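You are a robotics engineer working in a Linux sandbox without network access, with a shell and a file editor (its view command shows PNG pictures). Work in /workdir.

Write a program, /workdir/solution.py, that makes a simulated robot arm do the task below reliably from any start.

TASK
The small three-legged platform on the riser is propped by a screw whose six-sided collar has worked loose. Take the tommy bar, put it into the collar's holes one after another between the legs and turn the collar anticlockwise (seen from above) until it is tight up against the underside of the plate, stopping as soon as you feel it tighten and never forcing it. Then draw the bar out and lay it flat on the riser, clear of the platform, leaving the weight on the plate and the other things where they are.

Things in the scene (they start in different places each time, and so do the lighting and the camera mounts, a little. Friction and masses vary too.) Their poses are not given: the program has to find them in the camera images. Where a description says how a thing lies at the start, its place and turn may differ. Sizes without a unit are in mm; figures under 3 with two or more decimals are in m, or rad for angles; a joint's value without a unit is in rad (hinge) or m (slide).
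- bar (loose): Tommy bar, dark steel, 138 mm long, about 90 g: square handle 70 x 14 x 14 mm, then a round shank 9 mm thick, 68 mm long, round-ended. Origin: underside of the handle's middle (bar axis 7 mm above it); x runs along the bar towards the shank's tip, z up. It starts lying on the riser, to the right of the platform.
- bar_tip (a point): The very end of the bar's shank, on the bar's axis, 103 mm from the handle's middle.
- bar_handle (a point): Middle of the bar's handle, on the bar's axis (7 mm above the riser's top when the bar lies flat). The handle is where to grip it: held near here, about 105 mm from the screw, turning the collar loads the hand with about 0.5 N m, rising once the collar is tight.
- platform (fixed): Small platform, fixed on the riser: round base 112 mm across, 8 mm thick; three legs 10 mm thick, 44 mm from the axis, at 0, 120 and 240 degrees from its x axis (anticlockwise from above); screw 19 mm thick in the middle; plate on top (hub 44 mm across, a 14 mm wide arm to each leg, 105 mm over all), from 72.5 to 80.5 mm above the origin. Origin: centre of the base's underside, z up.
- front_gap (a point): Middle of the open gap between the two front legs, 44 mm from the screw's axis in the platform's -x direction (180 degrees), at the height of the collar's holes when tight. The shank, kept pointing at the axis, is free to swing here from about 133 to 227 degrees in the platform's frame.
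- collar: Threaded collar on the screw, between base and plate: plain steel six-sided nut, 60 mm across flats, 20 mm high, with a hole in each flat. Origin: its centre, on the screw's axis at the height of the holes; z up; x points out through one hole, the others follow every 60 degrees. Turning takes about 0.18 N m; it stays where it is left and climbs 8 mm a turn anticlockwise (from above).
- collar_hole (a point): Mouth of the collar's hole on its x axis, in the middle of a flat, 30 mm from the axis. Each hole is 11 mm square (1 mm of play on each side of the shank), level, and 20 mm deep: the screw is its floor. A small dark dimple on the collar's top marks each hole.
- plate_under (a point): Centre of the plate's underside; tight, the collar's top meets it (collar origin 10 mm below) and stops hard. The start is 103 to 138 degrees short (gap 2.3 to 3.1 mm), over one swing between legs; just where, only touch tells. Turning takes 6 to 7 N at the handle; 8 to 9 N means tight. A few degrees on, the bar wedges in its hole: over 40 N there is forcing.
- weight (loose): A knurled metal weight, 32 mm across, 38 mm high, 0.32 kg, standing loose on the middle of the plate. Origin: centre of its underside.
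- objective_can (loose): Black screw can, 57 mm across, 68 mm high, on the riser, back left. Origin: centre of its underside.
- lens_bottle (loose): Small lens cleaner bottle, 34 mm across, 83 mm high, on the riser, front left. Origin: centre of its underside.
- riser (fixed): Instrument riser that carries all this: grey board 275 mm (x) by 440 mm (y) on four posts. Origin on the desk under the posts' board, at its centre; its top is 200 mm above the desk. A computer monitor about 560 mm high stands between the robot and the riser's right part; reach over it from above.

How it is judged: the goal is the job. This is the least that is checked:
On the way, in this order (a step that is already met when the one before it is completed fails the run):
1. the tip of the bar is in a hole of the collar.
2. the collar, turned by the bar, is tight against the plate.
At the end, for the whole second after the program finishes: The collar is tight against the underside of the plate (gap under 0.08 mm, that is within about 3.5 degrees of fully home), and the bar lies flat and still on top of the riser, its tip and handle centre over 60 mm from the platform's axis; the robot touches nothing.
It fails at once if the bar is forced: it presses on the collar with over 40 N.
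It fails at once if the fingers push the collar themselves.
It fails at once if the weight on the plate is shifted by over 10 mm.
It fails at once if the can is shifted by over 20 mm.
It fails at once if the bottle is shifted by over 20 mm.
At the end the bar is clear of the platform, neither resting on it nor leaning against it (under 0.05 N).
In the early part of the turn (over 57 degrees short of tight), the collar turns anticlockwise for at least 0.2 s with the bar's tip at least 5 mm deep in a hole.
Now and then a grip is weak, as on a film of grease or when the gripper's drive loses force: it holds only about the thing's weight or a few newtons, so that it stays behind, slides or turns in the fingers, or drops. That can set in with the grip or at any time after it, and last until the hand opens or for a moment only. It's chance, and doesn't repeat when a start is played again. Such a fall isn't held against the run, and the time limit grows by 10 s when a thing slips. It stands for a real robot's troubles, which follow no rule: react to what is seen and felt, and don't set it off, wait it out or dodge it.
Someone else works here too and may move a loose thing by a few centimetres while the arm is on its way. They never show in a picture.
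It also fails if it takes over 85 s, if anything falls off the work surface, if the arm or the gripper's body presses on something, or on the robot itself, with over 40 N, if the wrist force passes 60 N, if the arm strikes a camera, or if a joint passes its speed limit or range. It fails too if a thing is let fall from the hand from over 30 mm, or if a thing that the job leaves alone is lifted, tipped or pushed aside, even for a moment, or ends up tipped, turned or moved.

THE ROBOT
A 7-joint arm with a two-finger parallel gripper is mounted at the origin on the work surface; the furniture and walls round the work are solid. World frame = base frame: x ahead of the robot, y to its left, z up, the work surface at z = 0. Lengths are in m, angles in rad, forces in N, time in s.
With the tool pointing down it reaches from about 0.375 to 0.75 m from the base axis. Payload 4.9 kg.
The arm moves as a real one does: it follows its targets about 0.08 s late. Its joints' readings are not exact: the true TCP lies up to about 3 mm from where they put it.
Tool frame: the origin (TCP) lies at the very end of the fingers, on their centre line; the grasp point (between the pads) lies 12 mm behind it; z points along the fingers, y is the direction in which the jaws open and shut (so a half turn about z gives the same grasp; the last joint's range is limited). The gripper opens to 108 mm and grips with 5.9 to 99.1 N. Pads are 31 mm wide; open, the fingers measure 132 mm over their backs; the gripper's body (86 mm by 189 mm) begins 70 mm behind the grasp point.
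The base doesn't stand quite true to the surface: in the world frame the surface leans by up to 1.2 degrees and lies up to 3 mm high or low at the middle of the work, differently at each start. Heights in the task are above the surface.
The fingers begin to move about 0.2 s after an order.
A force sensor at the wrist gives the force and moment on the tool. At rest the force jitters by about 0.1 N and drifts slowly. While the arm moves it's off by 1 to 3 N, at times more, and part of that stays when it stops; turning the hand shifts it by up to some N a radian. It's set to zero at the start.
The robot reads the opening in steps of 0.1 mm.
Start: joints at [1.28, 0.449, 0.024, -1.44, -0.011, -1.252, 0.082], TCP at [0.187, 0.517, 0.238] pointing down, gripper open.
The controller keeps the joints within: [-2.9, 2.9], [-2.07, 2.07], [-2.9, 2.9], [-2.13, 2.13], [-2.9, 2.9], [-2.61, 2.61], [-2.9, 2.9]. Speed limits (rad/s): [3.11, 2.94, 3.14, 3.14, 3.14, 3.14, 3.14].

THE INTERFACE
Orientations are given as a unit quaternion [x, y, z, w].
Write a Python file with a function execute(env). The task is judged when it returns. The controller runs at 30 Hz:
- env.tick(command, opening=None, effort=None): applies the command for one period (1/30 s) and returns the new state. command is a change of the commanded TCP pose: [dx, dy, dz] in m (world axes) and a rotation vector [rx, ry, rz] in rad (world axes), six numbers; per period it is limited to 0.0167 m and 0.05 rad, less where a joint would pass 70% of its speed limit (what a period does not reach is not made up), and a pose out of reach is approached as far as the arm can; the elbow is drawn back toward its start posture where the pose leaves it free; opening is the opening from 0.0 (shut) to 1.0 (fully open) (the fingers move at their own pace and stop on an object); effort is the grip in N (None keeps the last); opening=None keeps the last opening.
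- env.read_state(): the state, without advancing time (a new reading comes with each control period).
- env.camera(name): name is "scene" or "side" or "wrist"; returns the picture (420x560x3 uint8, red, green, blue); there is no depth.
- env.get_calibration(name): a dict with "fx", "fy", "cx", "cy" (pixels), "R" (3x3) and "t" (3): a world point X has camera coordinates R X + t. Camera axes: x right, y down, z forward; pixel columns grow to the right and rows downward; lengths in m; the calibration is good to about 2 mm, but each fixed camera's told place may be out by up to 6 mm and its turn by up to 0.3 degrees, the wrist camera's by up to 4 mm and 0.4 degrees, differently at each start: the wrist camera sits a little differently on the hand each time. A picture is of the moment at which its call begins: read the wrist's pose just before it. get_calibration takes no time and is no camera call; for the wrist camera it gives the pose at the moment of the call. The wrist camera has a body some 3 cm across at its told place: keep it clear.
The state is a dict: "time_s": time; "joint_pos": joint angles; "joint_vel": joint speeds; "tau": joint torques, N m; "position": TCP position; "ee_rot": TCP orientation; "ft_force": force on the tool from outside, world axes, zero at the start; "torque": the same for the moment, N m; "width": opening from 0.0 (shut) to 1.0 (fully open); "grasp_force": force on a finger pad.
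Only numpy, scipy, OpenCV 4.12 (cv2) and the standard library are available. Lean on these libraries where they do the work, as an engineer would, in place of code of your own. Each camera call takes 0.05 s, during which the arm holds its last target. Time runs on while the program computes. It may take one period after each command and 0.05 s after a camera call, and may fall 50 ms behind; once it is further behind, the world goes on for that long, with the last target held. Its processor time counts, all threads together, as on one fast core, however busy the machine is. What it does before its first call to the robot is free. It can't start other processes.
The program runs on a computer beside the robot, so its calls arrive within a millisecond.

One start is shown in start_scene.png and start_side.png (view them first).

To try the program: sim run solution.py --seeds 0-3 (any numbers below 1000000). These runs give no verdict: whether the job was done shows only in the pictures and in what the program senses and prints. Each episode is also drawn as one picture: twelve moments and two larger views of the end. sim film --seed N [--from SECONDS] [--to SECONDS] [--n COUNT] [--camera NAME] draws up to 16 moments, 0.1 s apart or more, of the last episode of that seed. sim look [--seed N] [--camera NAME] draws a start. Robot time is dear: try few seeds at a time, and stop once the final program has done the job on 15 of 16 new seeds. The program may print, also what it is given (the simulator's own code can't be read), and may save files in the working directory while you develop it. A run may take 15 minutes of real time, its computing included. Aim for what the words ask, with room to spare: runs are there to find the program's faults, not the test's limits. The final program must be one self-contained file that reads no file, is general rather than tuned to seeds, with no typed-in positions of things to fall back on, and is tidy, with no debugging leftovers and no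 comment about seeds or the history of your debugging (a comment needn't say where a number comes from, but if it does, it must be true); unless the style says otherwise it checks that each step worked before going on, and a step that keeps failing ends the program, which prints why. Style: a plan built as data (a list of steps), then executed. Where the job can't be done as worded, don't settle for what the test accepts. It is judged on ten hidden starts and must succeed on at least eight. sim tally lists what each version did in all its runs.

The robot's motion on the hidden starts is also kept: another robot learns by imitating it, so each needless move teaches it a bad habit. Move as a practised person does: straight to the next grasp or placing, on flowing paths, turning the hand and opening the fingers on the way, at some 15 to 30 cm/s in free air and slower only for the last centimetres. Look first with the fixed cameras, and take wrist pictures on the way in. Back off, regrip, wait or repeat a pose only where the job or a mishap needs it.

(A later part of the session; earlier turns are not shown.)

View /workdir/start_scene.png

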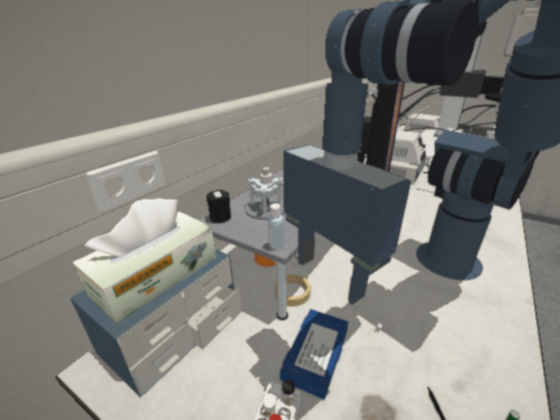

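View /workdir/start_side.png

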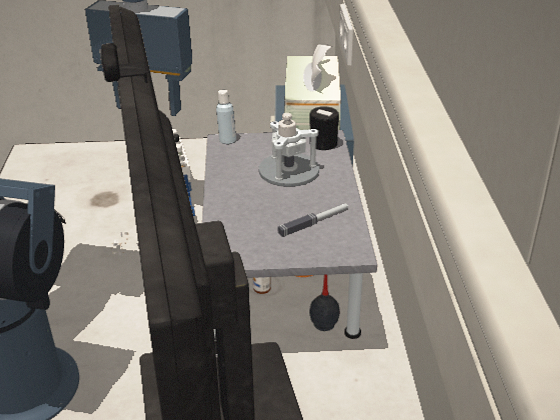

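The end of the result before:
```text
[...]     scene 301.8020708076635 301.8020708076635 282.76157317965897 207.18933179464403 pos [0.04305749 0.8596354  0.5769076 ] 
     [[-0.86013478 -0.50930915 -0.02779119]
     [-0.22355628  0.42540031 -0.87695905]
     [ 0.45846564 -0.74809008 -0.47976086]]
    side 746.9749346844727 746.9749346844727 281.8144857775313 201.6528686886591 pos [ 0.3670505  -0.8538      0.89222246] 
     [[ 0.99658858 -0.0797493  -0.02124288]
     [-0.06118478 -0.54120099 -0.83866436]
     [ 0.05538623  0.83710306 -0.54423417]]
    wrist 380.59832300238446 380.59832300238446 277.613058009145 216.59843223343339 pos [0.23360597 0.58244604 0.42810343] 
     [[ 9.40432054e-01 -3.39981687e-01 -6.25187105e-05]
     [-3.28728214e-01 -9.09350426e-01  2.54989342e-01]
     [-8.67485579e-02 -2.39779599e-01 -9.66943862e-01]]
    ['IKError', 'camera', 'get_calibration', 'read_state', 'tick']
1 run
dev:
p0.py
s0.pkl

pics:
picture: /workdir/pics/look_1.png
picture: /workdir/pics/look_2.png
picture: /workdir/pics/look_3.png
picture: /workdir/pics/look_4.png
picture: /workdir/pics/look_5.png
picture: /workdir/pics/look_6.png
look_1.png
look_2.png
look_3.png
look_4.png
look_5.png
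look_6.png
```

```bash
cd /workdir; python3 -c "
import cv2,numpy as np,pickle
ims=[cv2.imread(f'pics/look_{i}.png') for i in range(1,7)]
print(ims[0].shape)
cv2.imwrite('dev/a.png',np.vstack([np.hstack(ims[:3]),np.hstack(ims[3:])]))
d=pickle.load(open('dev/s0.pkl','rb'))
cv2.imwrite('dev/b.png',np.hstack([d[n][1][:,:,::-1] for n in ['scene','side','wrist']]))
cv2.imwrite('dev/c.png',cv2.resize(d['side'][1][70:290,180:400,::-1],None,fx=5,fy=5,interpolation=cv2.INTER_CUBIC))
"; for s in 1 2 3 4 5 6; do sim look --seed $s --camera scene; done;python3 -c "
import cv2,numpy as np,pickle
ims=[cv2.imread(f'pics/look_{i}.png') for i in range(1,7)]
cv2.imwrite('dev/d.png',np.vstack([np.hstack(ims[:3]),np.hstack(ims[3:])]))"
```

View /workdir/dev/a.png

View /workdir/dev/b.png

View /workdir/dev/c.png

View /workdir/dev/d.png

```text
(420, 560, 3)
picture: /workdir/pics/look_7.png
picture: /workdir/pics/look_8.png
picture: /workdir/pics/look_9.png
picture: /workdir/pics/look_10.png
picture: /workdir/pics/look_11.png
picture: /workdir/pics/look_12.png
```

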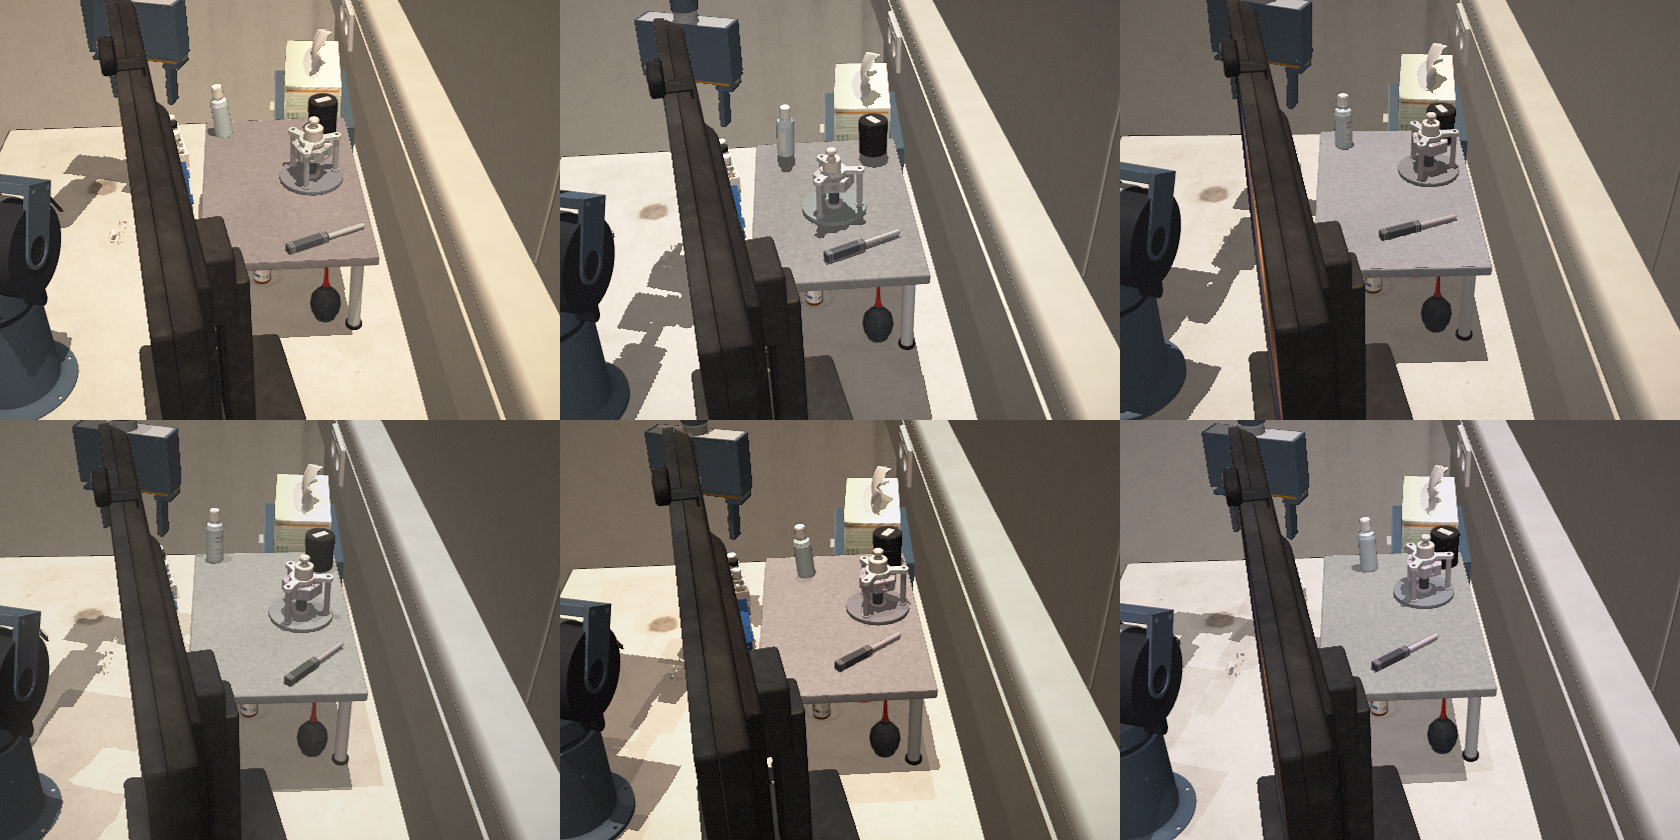

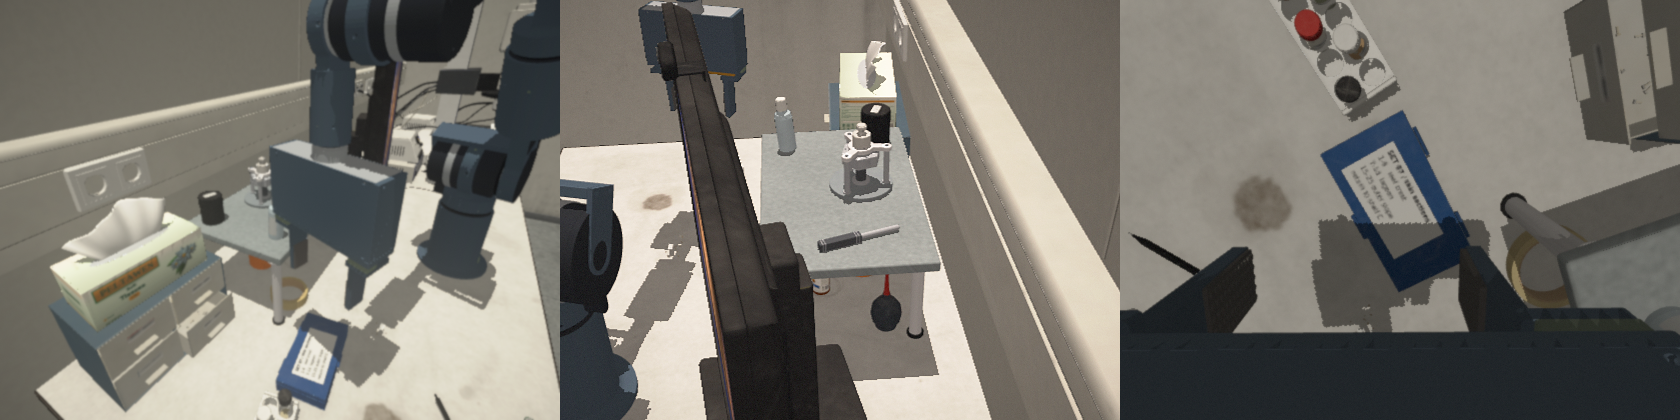

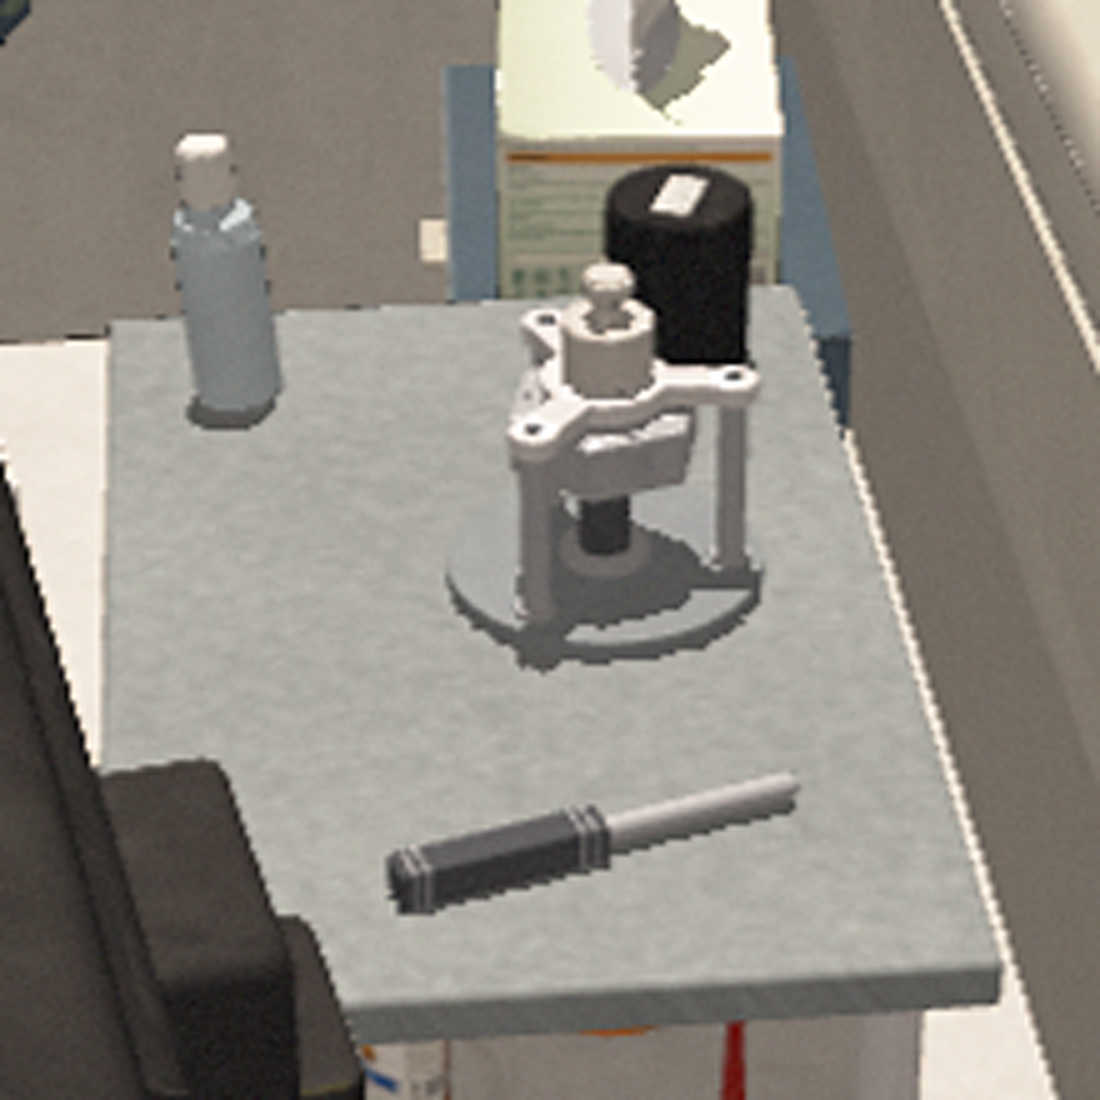

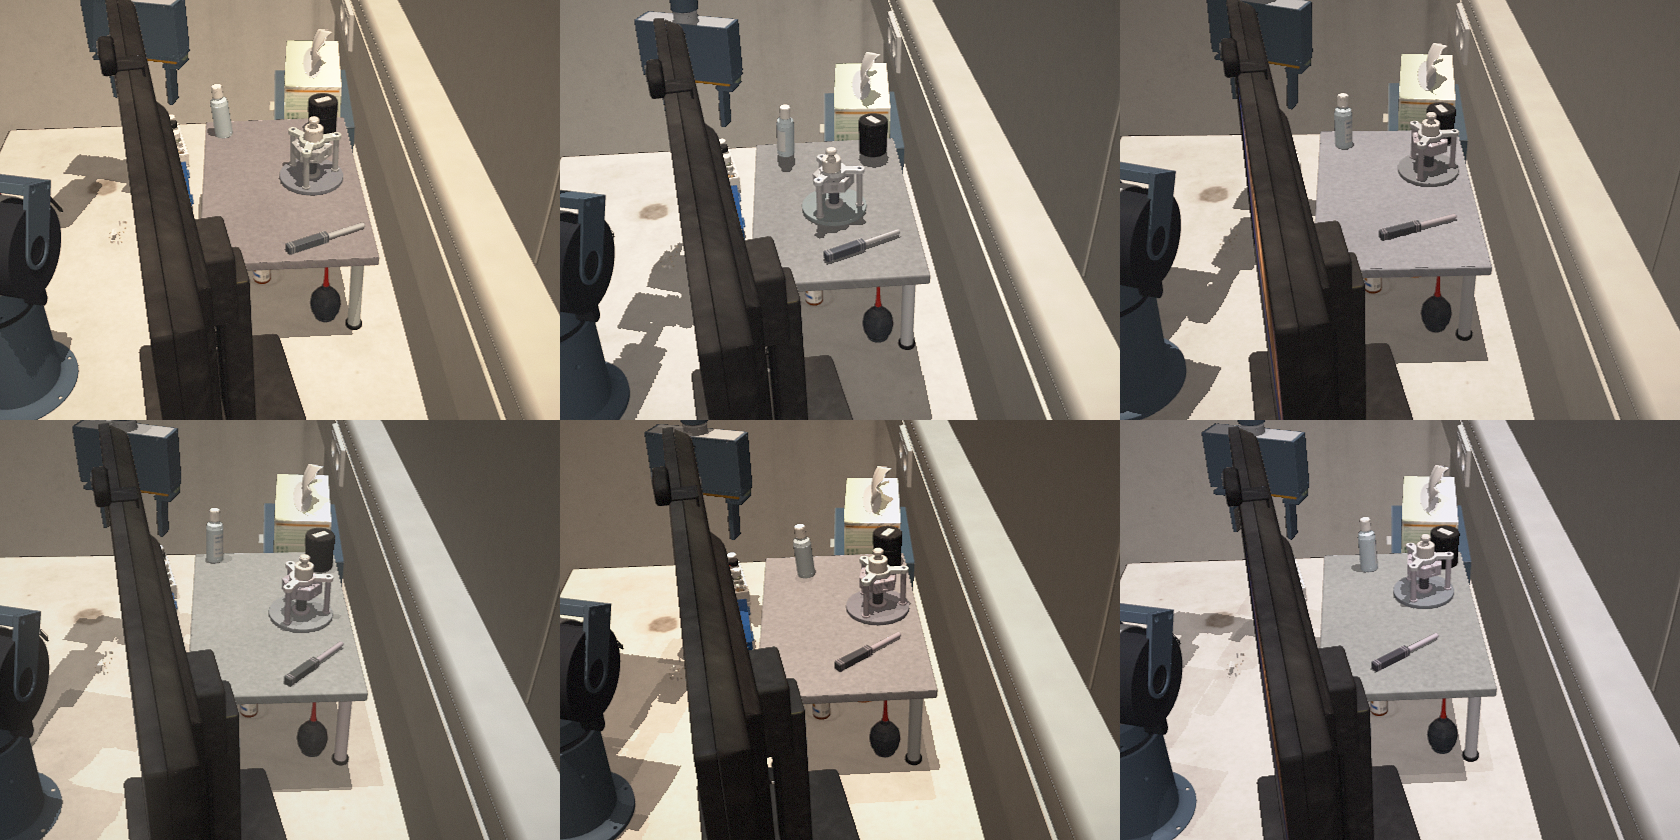

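```bash
cd /workdir; cat > dev/u.py <<'E'
import numpy as np, cv2, pickle
def bp(c,u,v,z):
    R=np.array(c['R']);t=np.array(c['t']);o=-R.T@t
    d=R.T@np.array([(u-c['cx'])/c['fx'],(v-c['cy'])/c['fy'],1]);return o+d*(z-o[2])/d[2]
def pr(c,X):
    Y=np.atleast_2d(X)@np.array(c['R']).T+c['t'];return np.c_[c['fx']*Y[:,0]/Y[:,2]+c['cx'],c['fy']*Y[:,1]/Y[:,2]+c['cy']]
E
python3 -c "
import sys;sys.path.insert(0,'dev')
from u import *
d=pickle.load(open('dev/s0.pkl','rb'));c=d['side'][0]
for n,u,v,z in [('c1',202,134,.2),('c2',339,127,.2),('c3',380,263,.2),('plat',301,185,.208),('bar0',259,247,.207),('tip',339,227,.207),('bottle',226,151,.2),('can',316,105,.268),('montop',112,6,.56),('montop',160,318,.56),('montop',200,318,.56),('monbase',142,360,0.02),('monbase',280,345,0.02)]: print(n,bp(c,u,v,z).round(3))
from scipy.spatial.transform import Rotation as Ro
s=d['s'];R=Ro.from_quat(s['ee_rot']).as_matrix();print(R)
c=d['wrist'][0];Rc=np.array(c['R']);o=-Rc.T@c['t'];print(R.T@(o-s['position']),R.T@Rc.T)
ims=[cv2.imread(f'pics/look_{i}.png') for i in range(7,13)]
cv2.imwrite('dev/d.png',np.vstack([np.hstack(ims[:3]),np.hstack(ims[3:])]))
cv2.imwrite('dev/c.png',cv2.resize(d['scene'][1][:,:,::-1],None,fx=2.5,fy=2.5,interpolation=cv2.INTER_CUBIC))
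"
```

View /workdir/dev/d.png

```text
c1 [0.299 0.475 0.2  ]
c2 [0.573 0.472 0.2  ]
c3 [0.571 0.025 0.2  ]
plat [0.474 0.248 0.208]
bar0 [0.392 0.076 0.207]
tip [0.522 0.116 0.207]
bottle [0.346 0.4   0.2  ]
can [0.523 0.438 0.268]
montop [0.206 0.182 0.56 ]
montop [ 0.309 -0.475  0.56 ]
montop [ 0.336 -0.478  0.56 ]
monbase [0.192 0.042 0.02 ]
monbase [0.418 0.053 0.02 ]
[[ 3.39896402e-01  9.40462875e-01 -1.26677604e-04]
 [ 9.40462867e-01 -3.39896418e-01 -1.44337915e-04]
 [-1.78801714e-04 -7.00756451e-05 -9.99999982e-01]]
[ 0.0771857   0.02176644 -0.18968942] [[-9.06692059e-05 -9.66989438e-01 -2.54816440e-01]
 [ 9.99999996e-01 -8.95976649e-05 -1.58122052e-05]
 [-7.54072262e-06 -2.54816441e-01  9.66989442e-01]]
```

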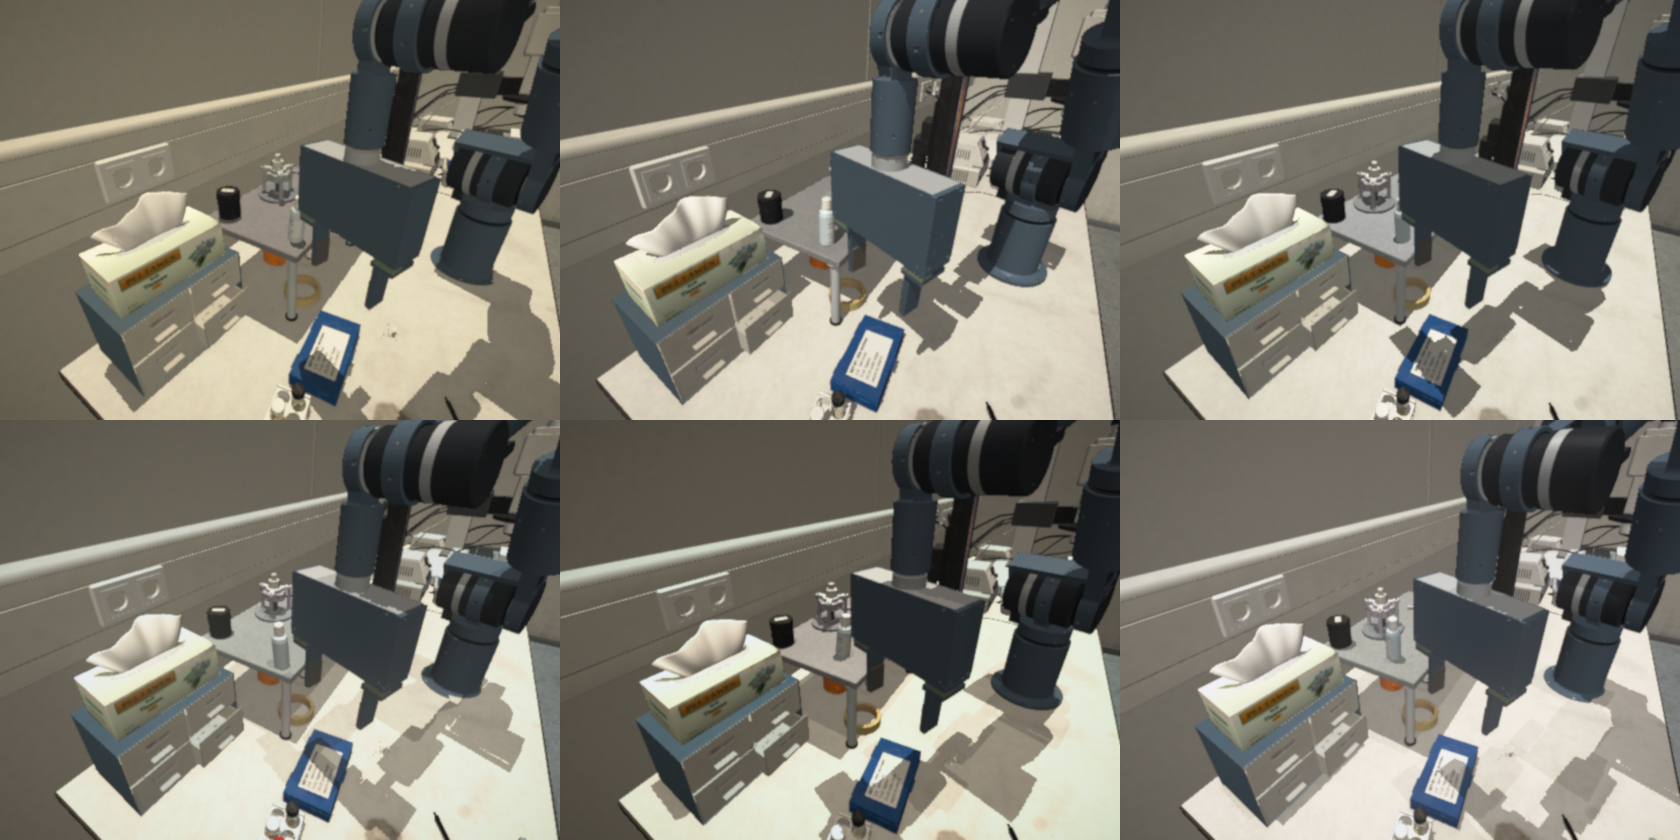

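```bash
cd /workdir; cat > dev/p1.py <<'E'
import numpy as np, cv2, pickle, time, os
from scipy.spatial.transform import Rotation as Ro
def execute(env):
    s=env.read_state(); P=s['position'].copy(); R=Ro.from_quat(s['ee_rot'])
    log=[];pics=[]
    def snap(*ns):
        for n in ns:
            s=env.read_state();c=env.get_calibration(n);pics.append((n,s,c,env.camera(n)))
    def tick(c,**k):
        s=env.tick(c,**k);log.append((P.copy(),R.as_quat(),s));return s
    def go(p,yaw,T,**k):
        nonlocal P,R
        R1=Ro.from_euler('z',yaw,degrees=True)*Ro.from_euler('x',np.pi)
        dp=np.array(p)-P;dr=(R1*R.inv()).as_rotvec();n=int(T*30);u0=0
        for i in range(1,n+1):
            x=i/n;u=x*x*(3-2*x);P=P+dp*(u-u0);R=Ro.from_rotvec(dr*(u-u0))*R
            tick(np.r_[dp,dr]*(u-u0),**k);u0=u
    def wait(n,**k):
        for i in range(n):tick(np.zeros(6),**k)
    snap('side')
    go([.22,.49,.38],60,1,opening=.45)
    go([.36,.33,.38],35,1.2);snap('wrist');wait(8);snap('wrist','scene')
    go([.39,.24,.36],20,.8);wait(8);snap('wrist','scene','side')
    go([.41,.14,.32],17,.8);wait(8);snap('wrist')
    go([.425,.086,.25],17,.8);wait(8);snap('wrist','scene','side')
    go([.425,.086,.207],17,.8);wait(8);snap('wrist','side')
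    wait(30,opening=0,effort=60);snap('wrist','side')
    go([.40,.10,.26],17,.8);wait(8);snap('wrist','side')
    go([.31,.22,.26],5,1.2);wait(8);snap('wrist','side','scene')
    go([.33,.248,.26],0,.8);wait(8);snap('wrist','side','scene')
    pickle.dump((log,pics),open('/workdir/dev/e1.pkl','wb'))
E
sim run dev/p1.py --seeds 0; python3 -c "
import pickle,cv2,numpy as np
log,pics=pickle.load(open('dev/e1.pkl','rb'))
w=[p[3][:,:,::-1] for p in pics if p[0]=='wrist'];print(len(w))
cv2.imwrite('dev/a.png',np.vstack([np.hstack(w[i:i+3]) for i in (1,4,7)]))
w=[p[3][:,:,::-1] for p in pics if p[0]=='side'][-3:]+[p[3][:,:,::-1] for p in pics if p[0]=='scene'][-3:]
cv2.imwrite('dev/b.png',np.vstack([np.hstack(w[i:i+3]) for i in (0,3)]))
"
```

View /workdir/dev/a.png

View /workdir/dev/b.png

```text
seed 0: ran (13.78 s)
  peaks (forces smoothed over 0.04 s; joint_speed as a share of its limit): {'wrist_N': 1.74, 'joint_speed': 0.24}
seed 0 drawn, picture: /workdir/pics/film_2_0.png
1 run
10
```

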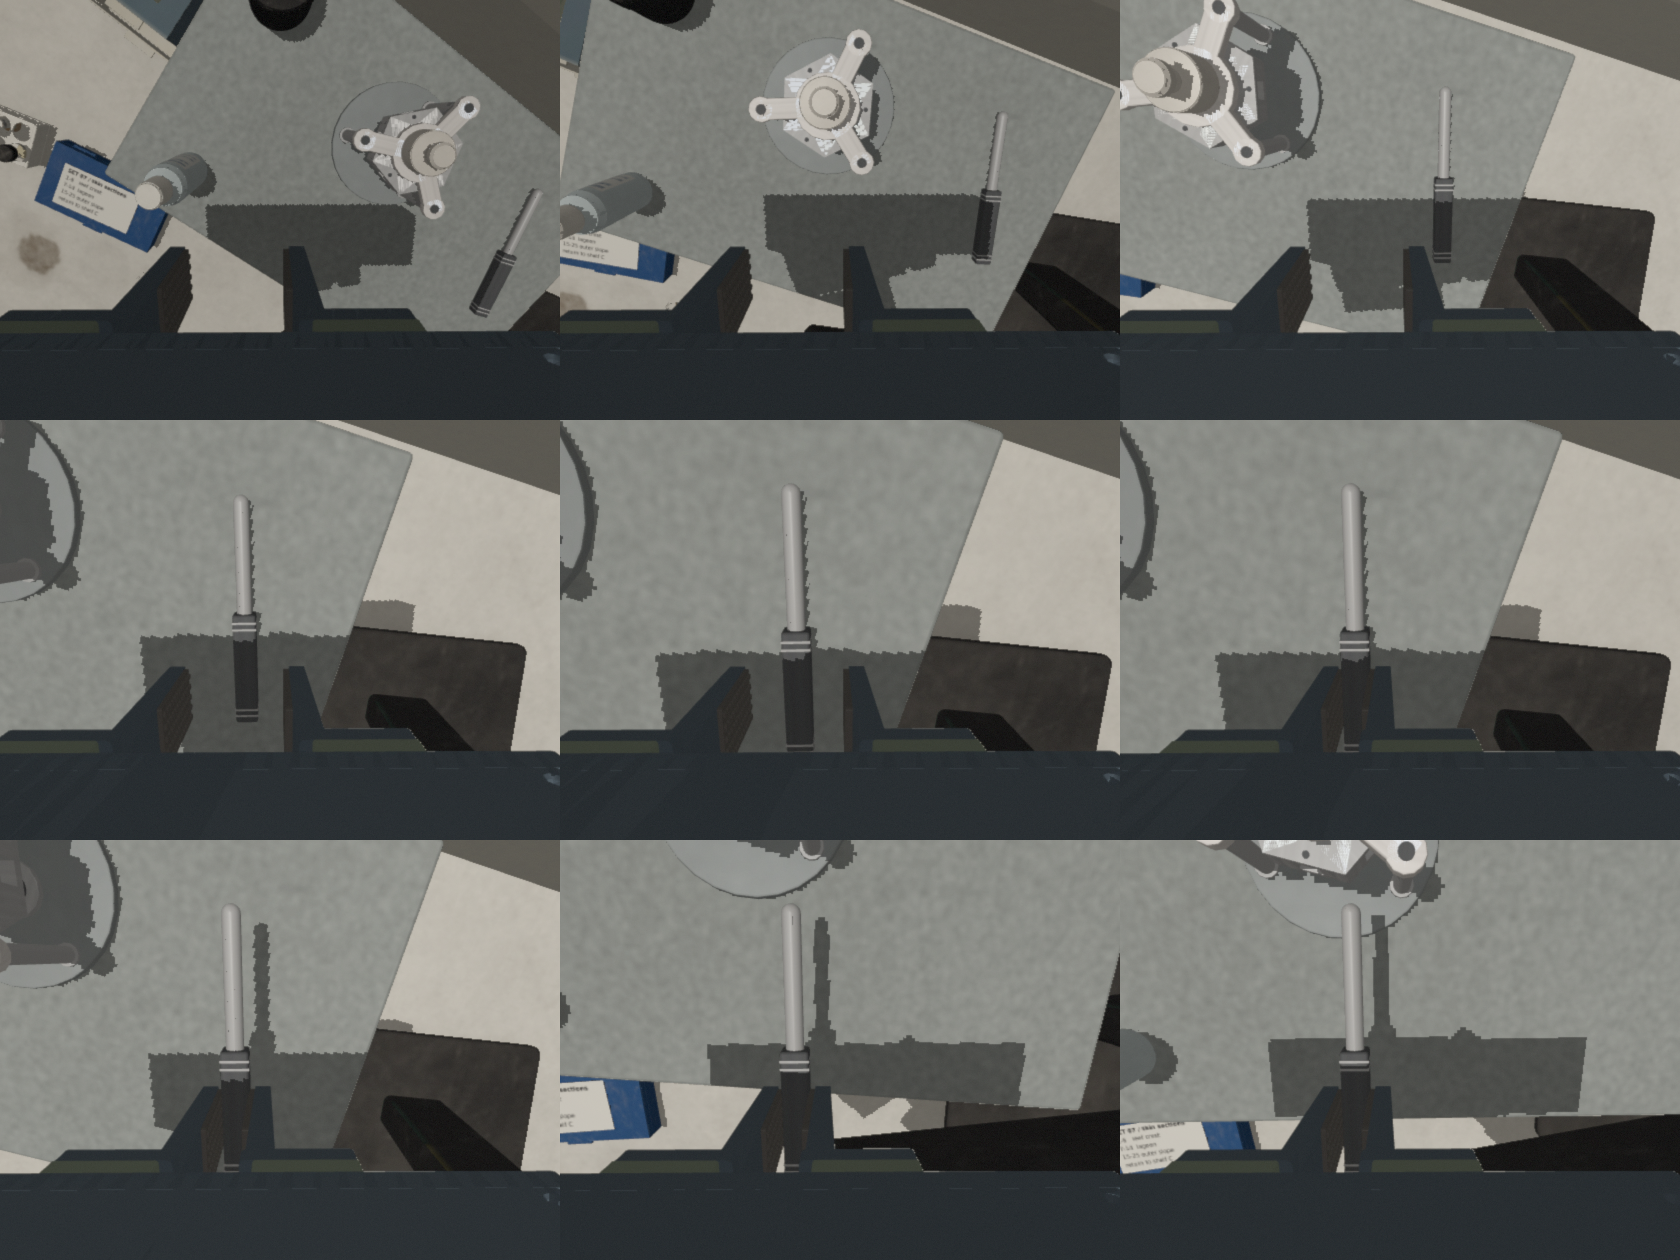

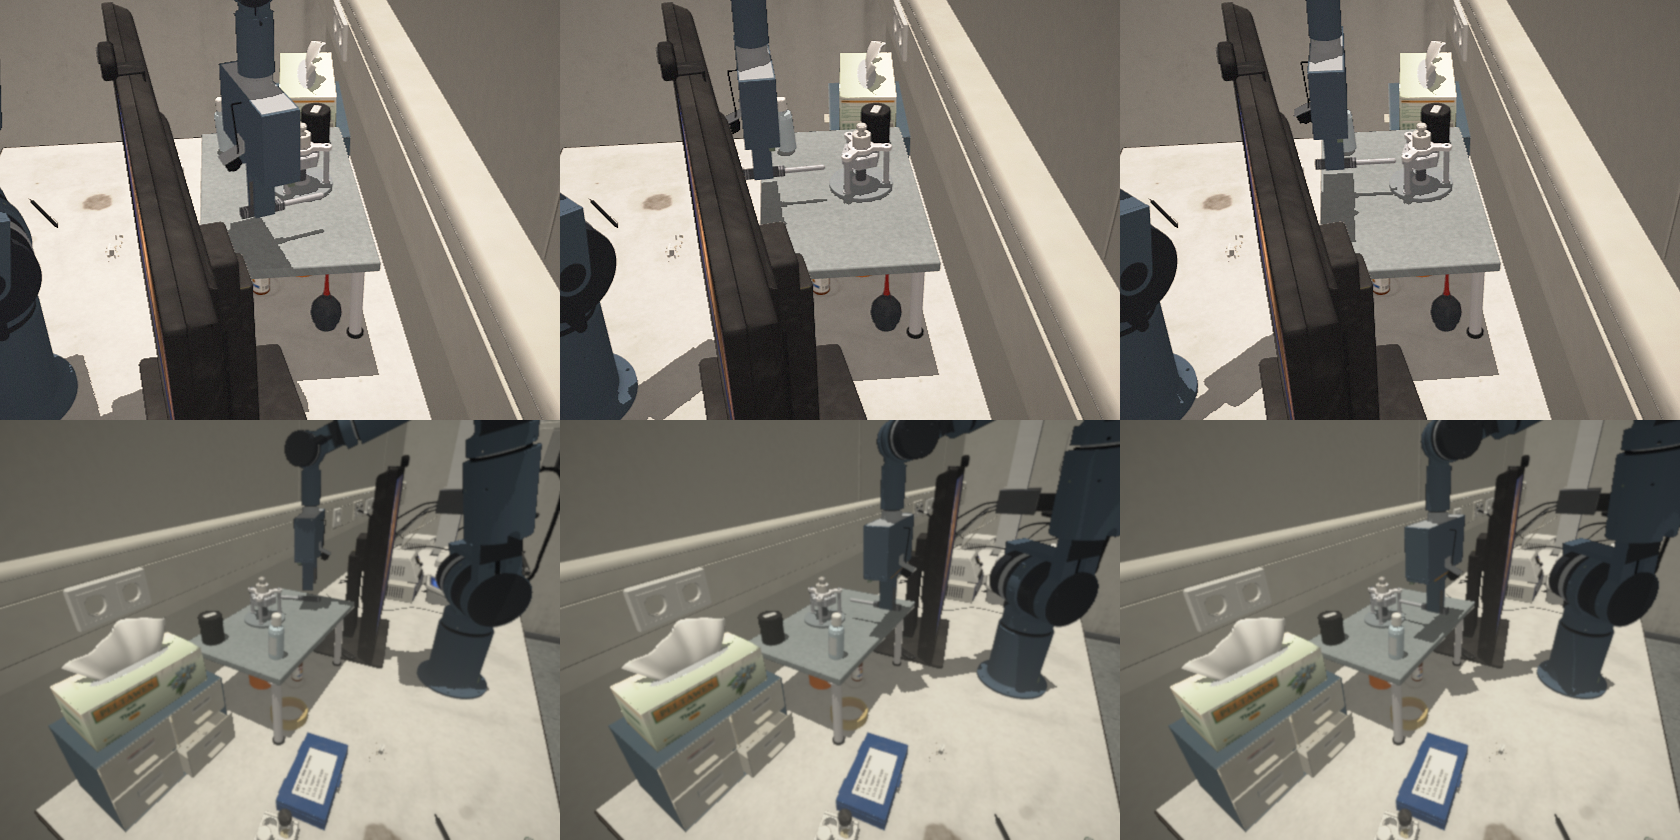

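```bash
cd /workdir; python3 -c "
import pickle,cv2,numpy as np
log,pics=pickle.load(open('dev/e1.pkl','rb'))
w=[p[3][:,:,::-1] for p in pics if p[0]=='wrist']
z=lambda a,x,y,s=4,W=200:cv2.resize(a[y:y+W,x:x+W],None,fx=s,fy=s,interpolation=cv2.INTER_CUBIC)
cv2.imwrite('dev/a.png',np.vstack([np.hstack([z(w[0],300,50),z(w[2],170,10)]),np.hstack([z(w[9],120,0),z(w[9],140,150)])]))
np.set_printoptions(precision=4,suppress=True,linewidth=200)
for P,q,s in log[::8]: print(round(s['time_s'],2),(s['position']-P)*1e3,s['ft_force'].round(2),s['torque'].round(3),round(s['width']*108,1),round(s['grasp_force'],1),s['joint_pos'].round(2))
"
```

View /workdir/dev/a.png

View /workdir/pics/film_2_0.png

```text
0.08 [-0.0971  0.0942 -0.4533] [-0.06 -0.16  0.02] [-0.001 -0.001  0.007] 108.0 0.0 [ 1.28  0.45  0.02 -1.44 -0.01 -1.25  0.08]
0.35 [ -3.4177   2.4773 -12.7324] [-0.13  1.63  0.07] [ 0.03   0.011 -0.002] 99.8 0.0 [ 1.27  0.44  0.02 -1.41 -0.01 -1.3   0.09]
0.62 [ -3.7862   3.3654 -15.5715] [-0.67  0.43 -0.6 ] [-0.004 -0.011 -0.   ] 65.2 0.0 [ 1.25  0.4   0.02 -1.32 -0.01 -1.42  0.13]
0.88 [-1.834   2.0741 -9.5775] [-0.18 -0.66  0.04] [-0.026 -0.037 -0.01 ] 48.7 0.0 [ 1.22  0.38  0.02 -1.21 -0.01 -1.55  0.17]
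1.15 [-2.1638  3.0679  0.5226] [0.08 0.59 0.02] [ 0.028  0.033 -0.013] 48.6 0.0 [ 1.21  0.37  0.02 -1.16 -0.01 -1.61  0.18]
1.42 [-10.8583  12.1084  -0.228 ] [-0.44  0.43 -0.98] [0.054 0.029 0.006] 48.6 0.0 [ 1.17  0.35 -0.   -1.19  0.   -1.6   0.19]
1.68 [-12.7559  14.5094   0.5297] [ 0.25 -0.19 -0.33] [ 0.008 -0.005 -0.006] 48.6 0.0 [ 1.09  0.32 -0.06 -1.25  0.02 -1.58  0.19]
1.95 [-10.0092  11.0504   0.6862] [ 2.39 -0.74 -0.49] [-0.055 -0.073  0.003] 48.6 0.0 [ 1.    0.3  -0.11 -1.28  0.03 -1.57  0.18]
2.22 [-2.2386  2.2306  0.5361] [ 0.92 -1.6   0.22] [-0.083 -0.081 -0.002] 48.6 0.0 [ 0.92  0.3  -0.13 -1.28  0.04 -1.57  0.18]
2.53 [-0.7198  0.8722 -0.2455] [ 0.64 -0.43 -0.02] [-0.013 -0.047 -0.011] 48.6 0.0 [ 0.91  0.29 -0.12 -1.28  0.04 -1.57  0.18]
2.9 [-3.6718 10.5947  1.6425] [0.96 0.12 0.39] [ 0.096 -0.001 -0.   ] 48.6 0.0 [ 0.89  0.29 -0.12 -1.3   0.03 -1.56  0.19]
3.17 [-3.8513 11.7689  3.0565] [ 0.66 -0.89 -0.57] [-0.037 -0.048  0.003] 48.6 0.0 [ 0.84  0.26 -0.16 -1.36  0.04 -1.52  0.22]
3.43 [-1.0542  3.4324  1.1306] [ 1.46 -1.59  0.46] [-0.14  -0.077 -0.027] 48.6 0.0 [ 0.79  0.24 -0.18 -1.41  0.04 -1.5   0.24]
3.7 [-0.1748  0.6913 -0.0496] [ 1.21 -0.78 -0.08] [-0.019 -0.053 -0.011] 48.6 0.0 [ 0.77  0.24 -0.17 -1.41  0.04 -1.49  0.25]
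4.12 [-2.3769 11.7953  3.8462] [ 1.42 -0.37  0.39] [ 0.055 -0.03  -0.019] 48.6 0.0 [ 0.75  0.23 -0.17 -1.43  0.04 -1.48  0.24]
4.38 [-2.5375 12.8904  5.7755] [ 0.09 -0.16 -0.14] [-0.048 -0.054 -0.001] 48.6 0.0 [ 0.68  0.21 -0.2  -1.51  0.04 -1.42  0.16]
4.65 [-0.7885  3.3253  2.0292] [ 1.95 -1.95 -0.59] [-0.146 -0.067  0.001] 48.6 0.0 [ 0.61  0.21 -0.22 -1.56  0.05 -1.38  0.09]
4.92 [-0.0315  0.7282  0.0875] [ 1.47 -0.73  0.13] [-0.016 -0.047 -0.023] 48.6 0.0 [ 0.59  0.21 -0.21 -1.57  0.04 -1.37  0.08]
5.23 [-1.3564  6.4007  8.0494] [ 1.46 -1.31  0.76] [-0.009 -0.035  0.005] 48.6 0.0 [ 0.57  0.21 -0.2  -1.59  0.04 -1.35  0.07]
5.5 [-2.0807  7.2633  9.9619] [ 0.64 -1.64  0.23] [-0.063 -0.065 -0.019] 48.6 0.0 [ 0.52  0.23 -0.21 -1.65  0.05 -1.27  0.01]
5.77 [-0.9302  1.7116  3.1592] [ 1.98 -1.74 -0.49] [-0.078 -0.075 -0.025] 48.6 0.0 [ 0.47  0.25 -0.21 -1.7   0.06 -1.19 -0.05]
6.03 [ 0.054   0.6302 -0.266 ] [ 1.47 -0.79  0.08] [-0.02  -0.049 -0.013] 48.6 0.0 [ 0.46  0.25 -0.2  -1.71  0.06 -1.18 -0.06]
6.45 [0.3017 0.278  5.2122] [ 1.32 -0.81  0.44] [-0.035 -0.038 -0.019] 48.6 0.0 [ 0.45  0.25 -0.19 -1.72  0.05 -1.17 -0.06]
6.72 [ 0.0762 -0.358   6.0259] [ 1.88 -1.42  0.55] [-0.036 -0.049 -0.021] 48.6 0.0 [ 0.44  0.27 -0.18 -1.76  0.05 -1.12 -0.06]
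6.98 [-0.142  -0.1493  1.8194] [ 1.43 -0.98 -0.1 ] [-0.038 -0.051 -0.006] 48.6 0.0 [ 0.43  0.29 -0.17 -1.79  0.06 -1.07 -0.06]
7.25 [-0.0035  0.3086 -0.4124] [ 1.32 -0.93 -0.06] [-0.034 -0.062  0.005] 48.6 0.0 [ 0.43  0.29 -0.17 -1.79  0.05 -1.06 -0.06]
7.62 [ 0.0284  0.109  -0.0215] [ 1.4  -0.96  0.05] [-0.036 -0.061 -0.006] 47.1 0.0 [ 0.42  0.28 -0.16 -1.8   0.05 -1.06 -0.06]
7.88 [0.0531 0.0043 0.0302] [ 1.5  -1.73  0.34] [-0.114 -0.062 -0.011] 14.5 0.0 [ 0.41  0.28 -0.15 -1.8   0.05 -1.06 -0.05]
8.15 [0.0595 0.0139 0.0288] [ 1.51 -0.97  0.13] [-0.051 -0.071 -0.012] 13.6 60.0 [ 0.41  0.28 -0.15 -1.8   0.05 -1.06 -0.05]
8.52 [ 0.1784 -0.0413 -0.2378] [ 1.53 -1.03 -0.28] [-0.056 -0.067 -0.019] 13.6 60.0 [ 0.41  0.28 -0.14 -1.8   0.04 -1.06 -0.05]
8.78 [ 2.5802 -2.4773 -7.3633] [ 2.64 -1.07 -1.61] [-0.059 -0.066 -0.015] 13.6 60.0 [ 0.41  0.26 -0.14 -1.8   0.04 -1.09 -0.04]
9.05 [ 3.2558 -1.6299 -6.2552] [ 0.74 -1.57 -0.62] [-0.053 -0.029 -0.008] 13.6 60.0 [ 0.43  0.21 -0.13 -1.78  0.03 -1.15 -0.  ]
9.32 [ 0.4908  0.1786 -0.0799] [ 1.2  -0.91 -0.61] [-0.036  0.006 -0.011] 13.6 60.0 [ 0.45  0.18 -0.12 -1.77  0.02 -1.19  0.02]
9.68 [ 0.479  -0.0764  0.2631] [ 1.54 -1.11 -1.11] [-0.074 -0.04  -0.02 ] 13.6 60.0 [ 0.45  0.18 -0.12 -1.77  0.02 -1.2   0.02]
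9.95 [ 5.8089 -8.6976 -0.7297] [ 1.46 -1.21 -1.49] [-0.103 -0.081 -0.008] 13.6 60.0 [ 0.47  0.17 -0.11 -1.78  0.02 -1.2   0.08]
10.22 [  8.4824 -11.8629  -0.3209] [ 0.58 -0.76 -1.04] [-0.073 -0.071 -0.007] 13.6 60.0 [ 0.55  0.14 -0.09 -1.82  0.01 -1.19  0.24]
10.48 [  7.5851 -10.4972  -0.1231] [ 2.06 -1.45 -0.8 ] [-0.045 -0.02  -0.027] 13.6 60.0 [ 0.65  0.11 -0.05 -1.85  0.01 -1.19  0.44]
10.75 [ 3.1657 -4.5642 -0.1009] [ 1.07 -1.72 -0.32] [-0.015  0.003 -0.011] 13.6 60.0 [ 0.72  0.09 -0.03 -1.86  0.   -1.19  0.59]
11.02 [-0.3968  0.0517 -0.0741] [ 1.69 -1.53 -1.04] [-0.067 -0.039 -0.025] 13.6 60.0 [ 0.75  0.09 -0.03 -1.87  0.   -1.19  0.63]
11.43 [-1.2266 -2.3398  0.2469] [ 1.3  -2.03 -1.66] [-0.104 -0.008 -0.02 ] 13.6 60.0 [ 0.75  0.1  -0.03 -1.86  0.   -1.18  0.64]
11.7 [-2.5469 -3.8479 -0.0197] [ 1.2  -2.07 -0.76] [-0.085 -0.042  0.017] 13.6 60.0 [ 0.76  0.12 -0.04 -1.83  0.   -1.19  0.67]
11.97 [-1.4659 -2.2454 -0.2504] [ 1.87 -1.6  -1.36] [-0.062 -0.05  -0.019] 13.6 60.0 [ 0.77  0.16 -0.04 -1.79  0.01 -1.19  0.72]
12.23 [-0.0493 -0.0153 -0.1746] [ 1.52 -1.58 -0.97] [-0.055 -0.041 -0.013] 13.6 60.0 [ 0.78  0.16 -0.04 -1.78  0.01 -1.2   0.73]
```

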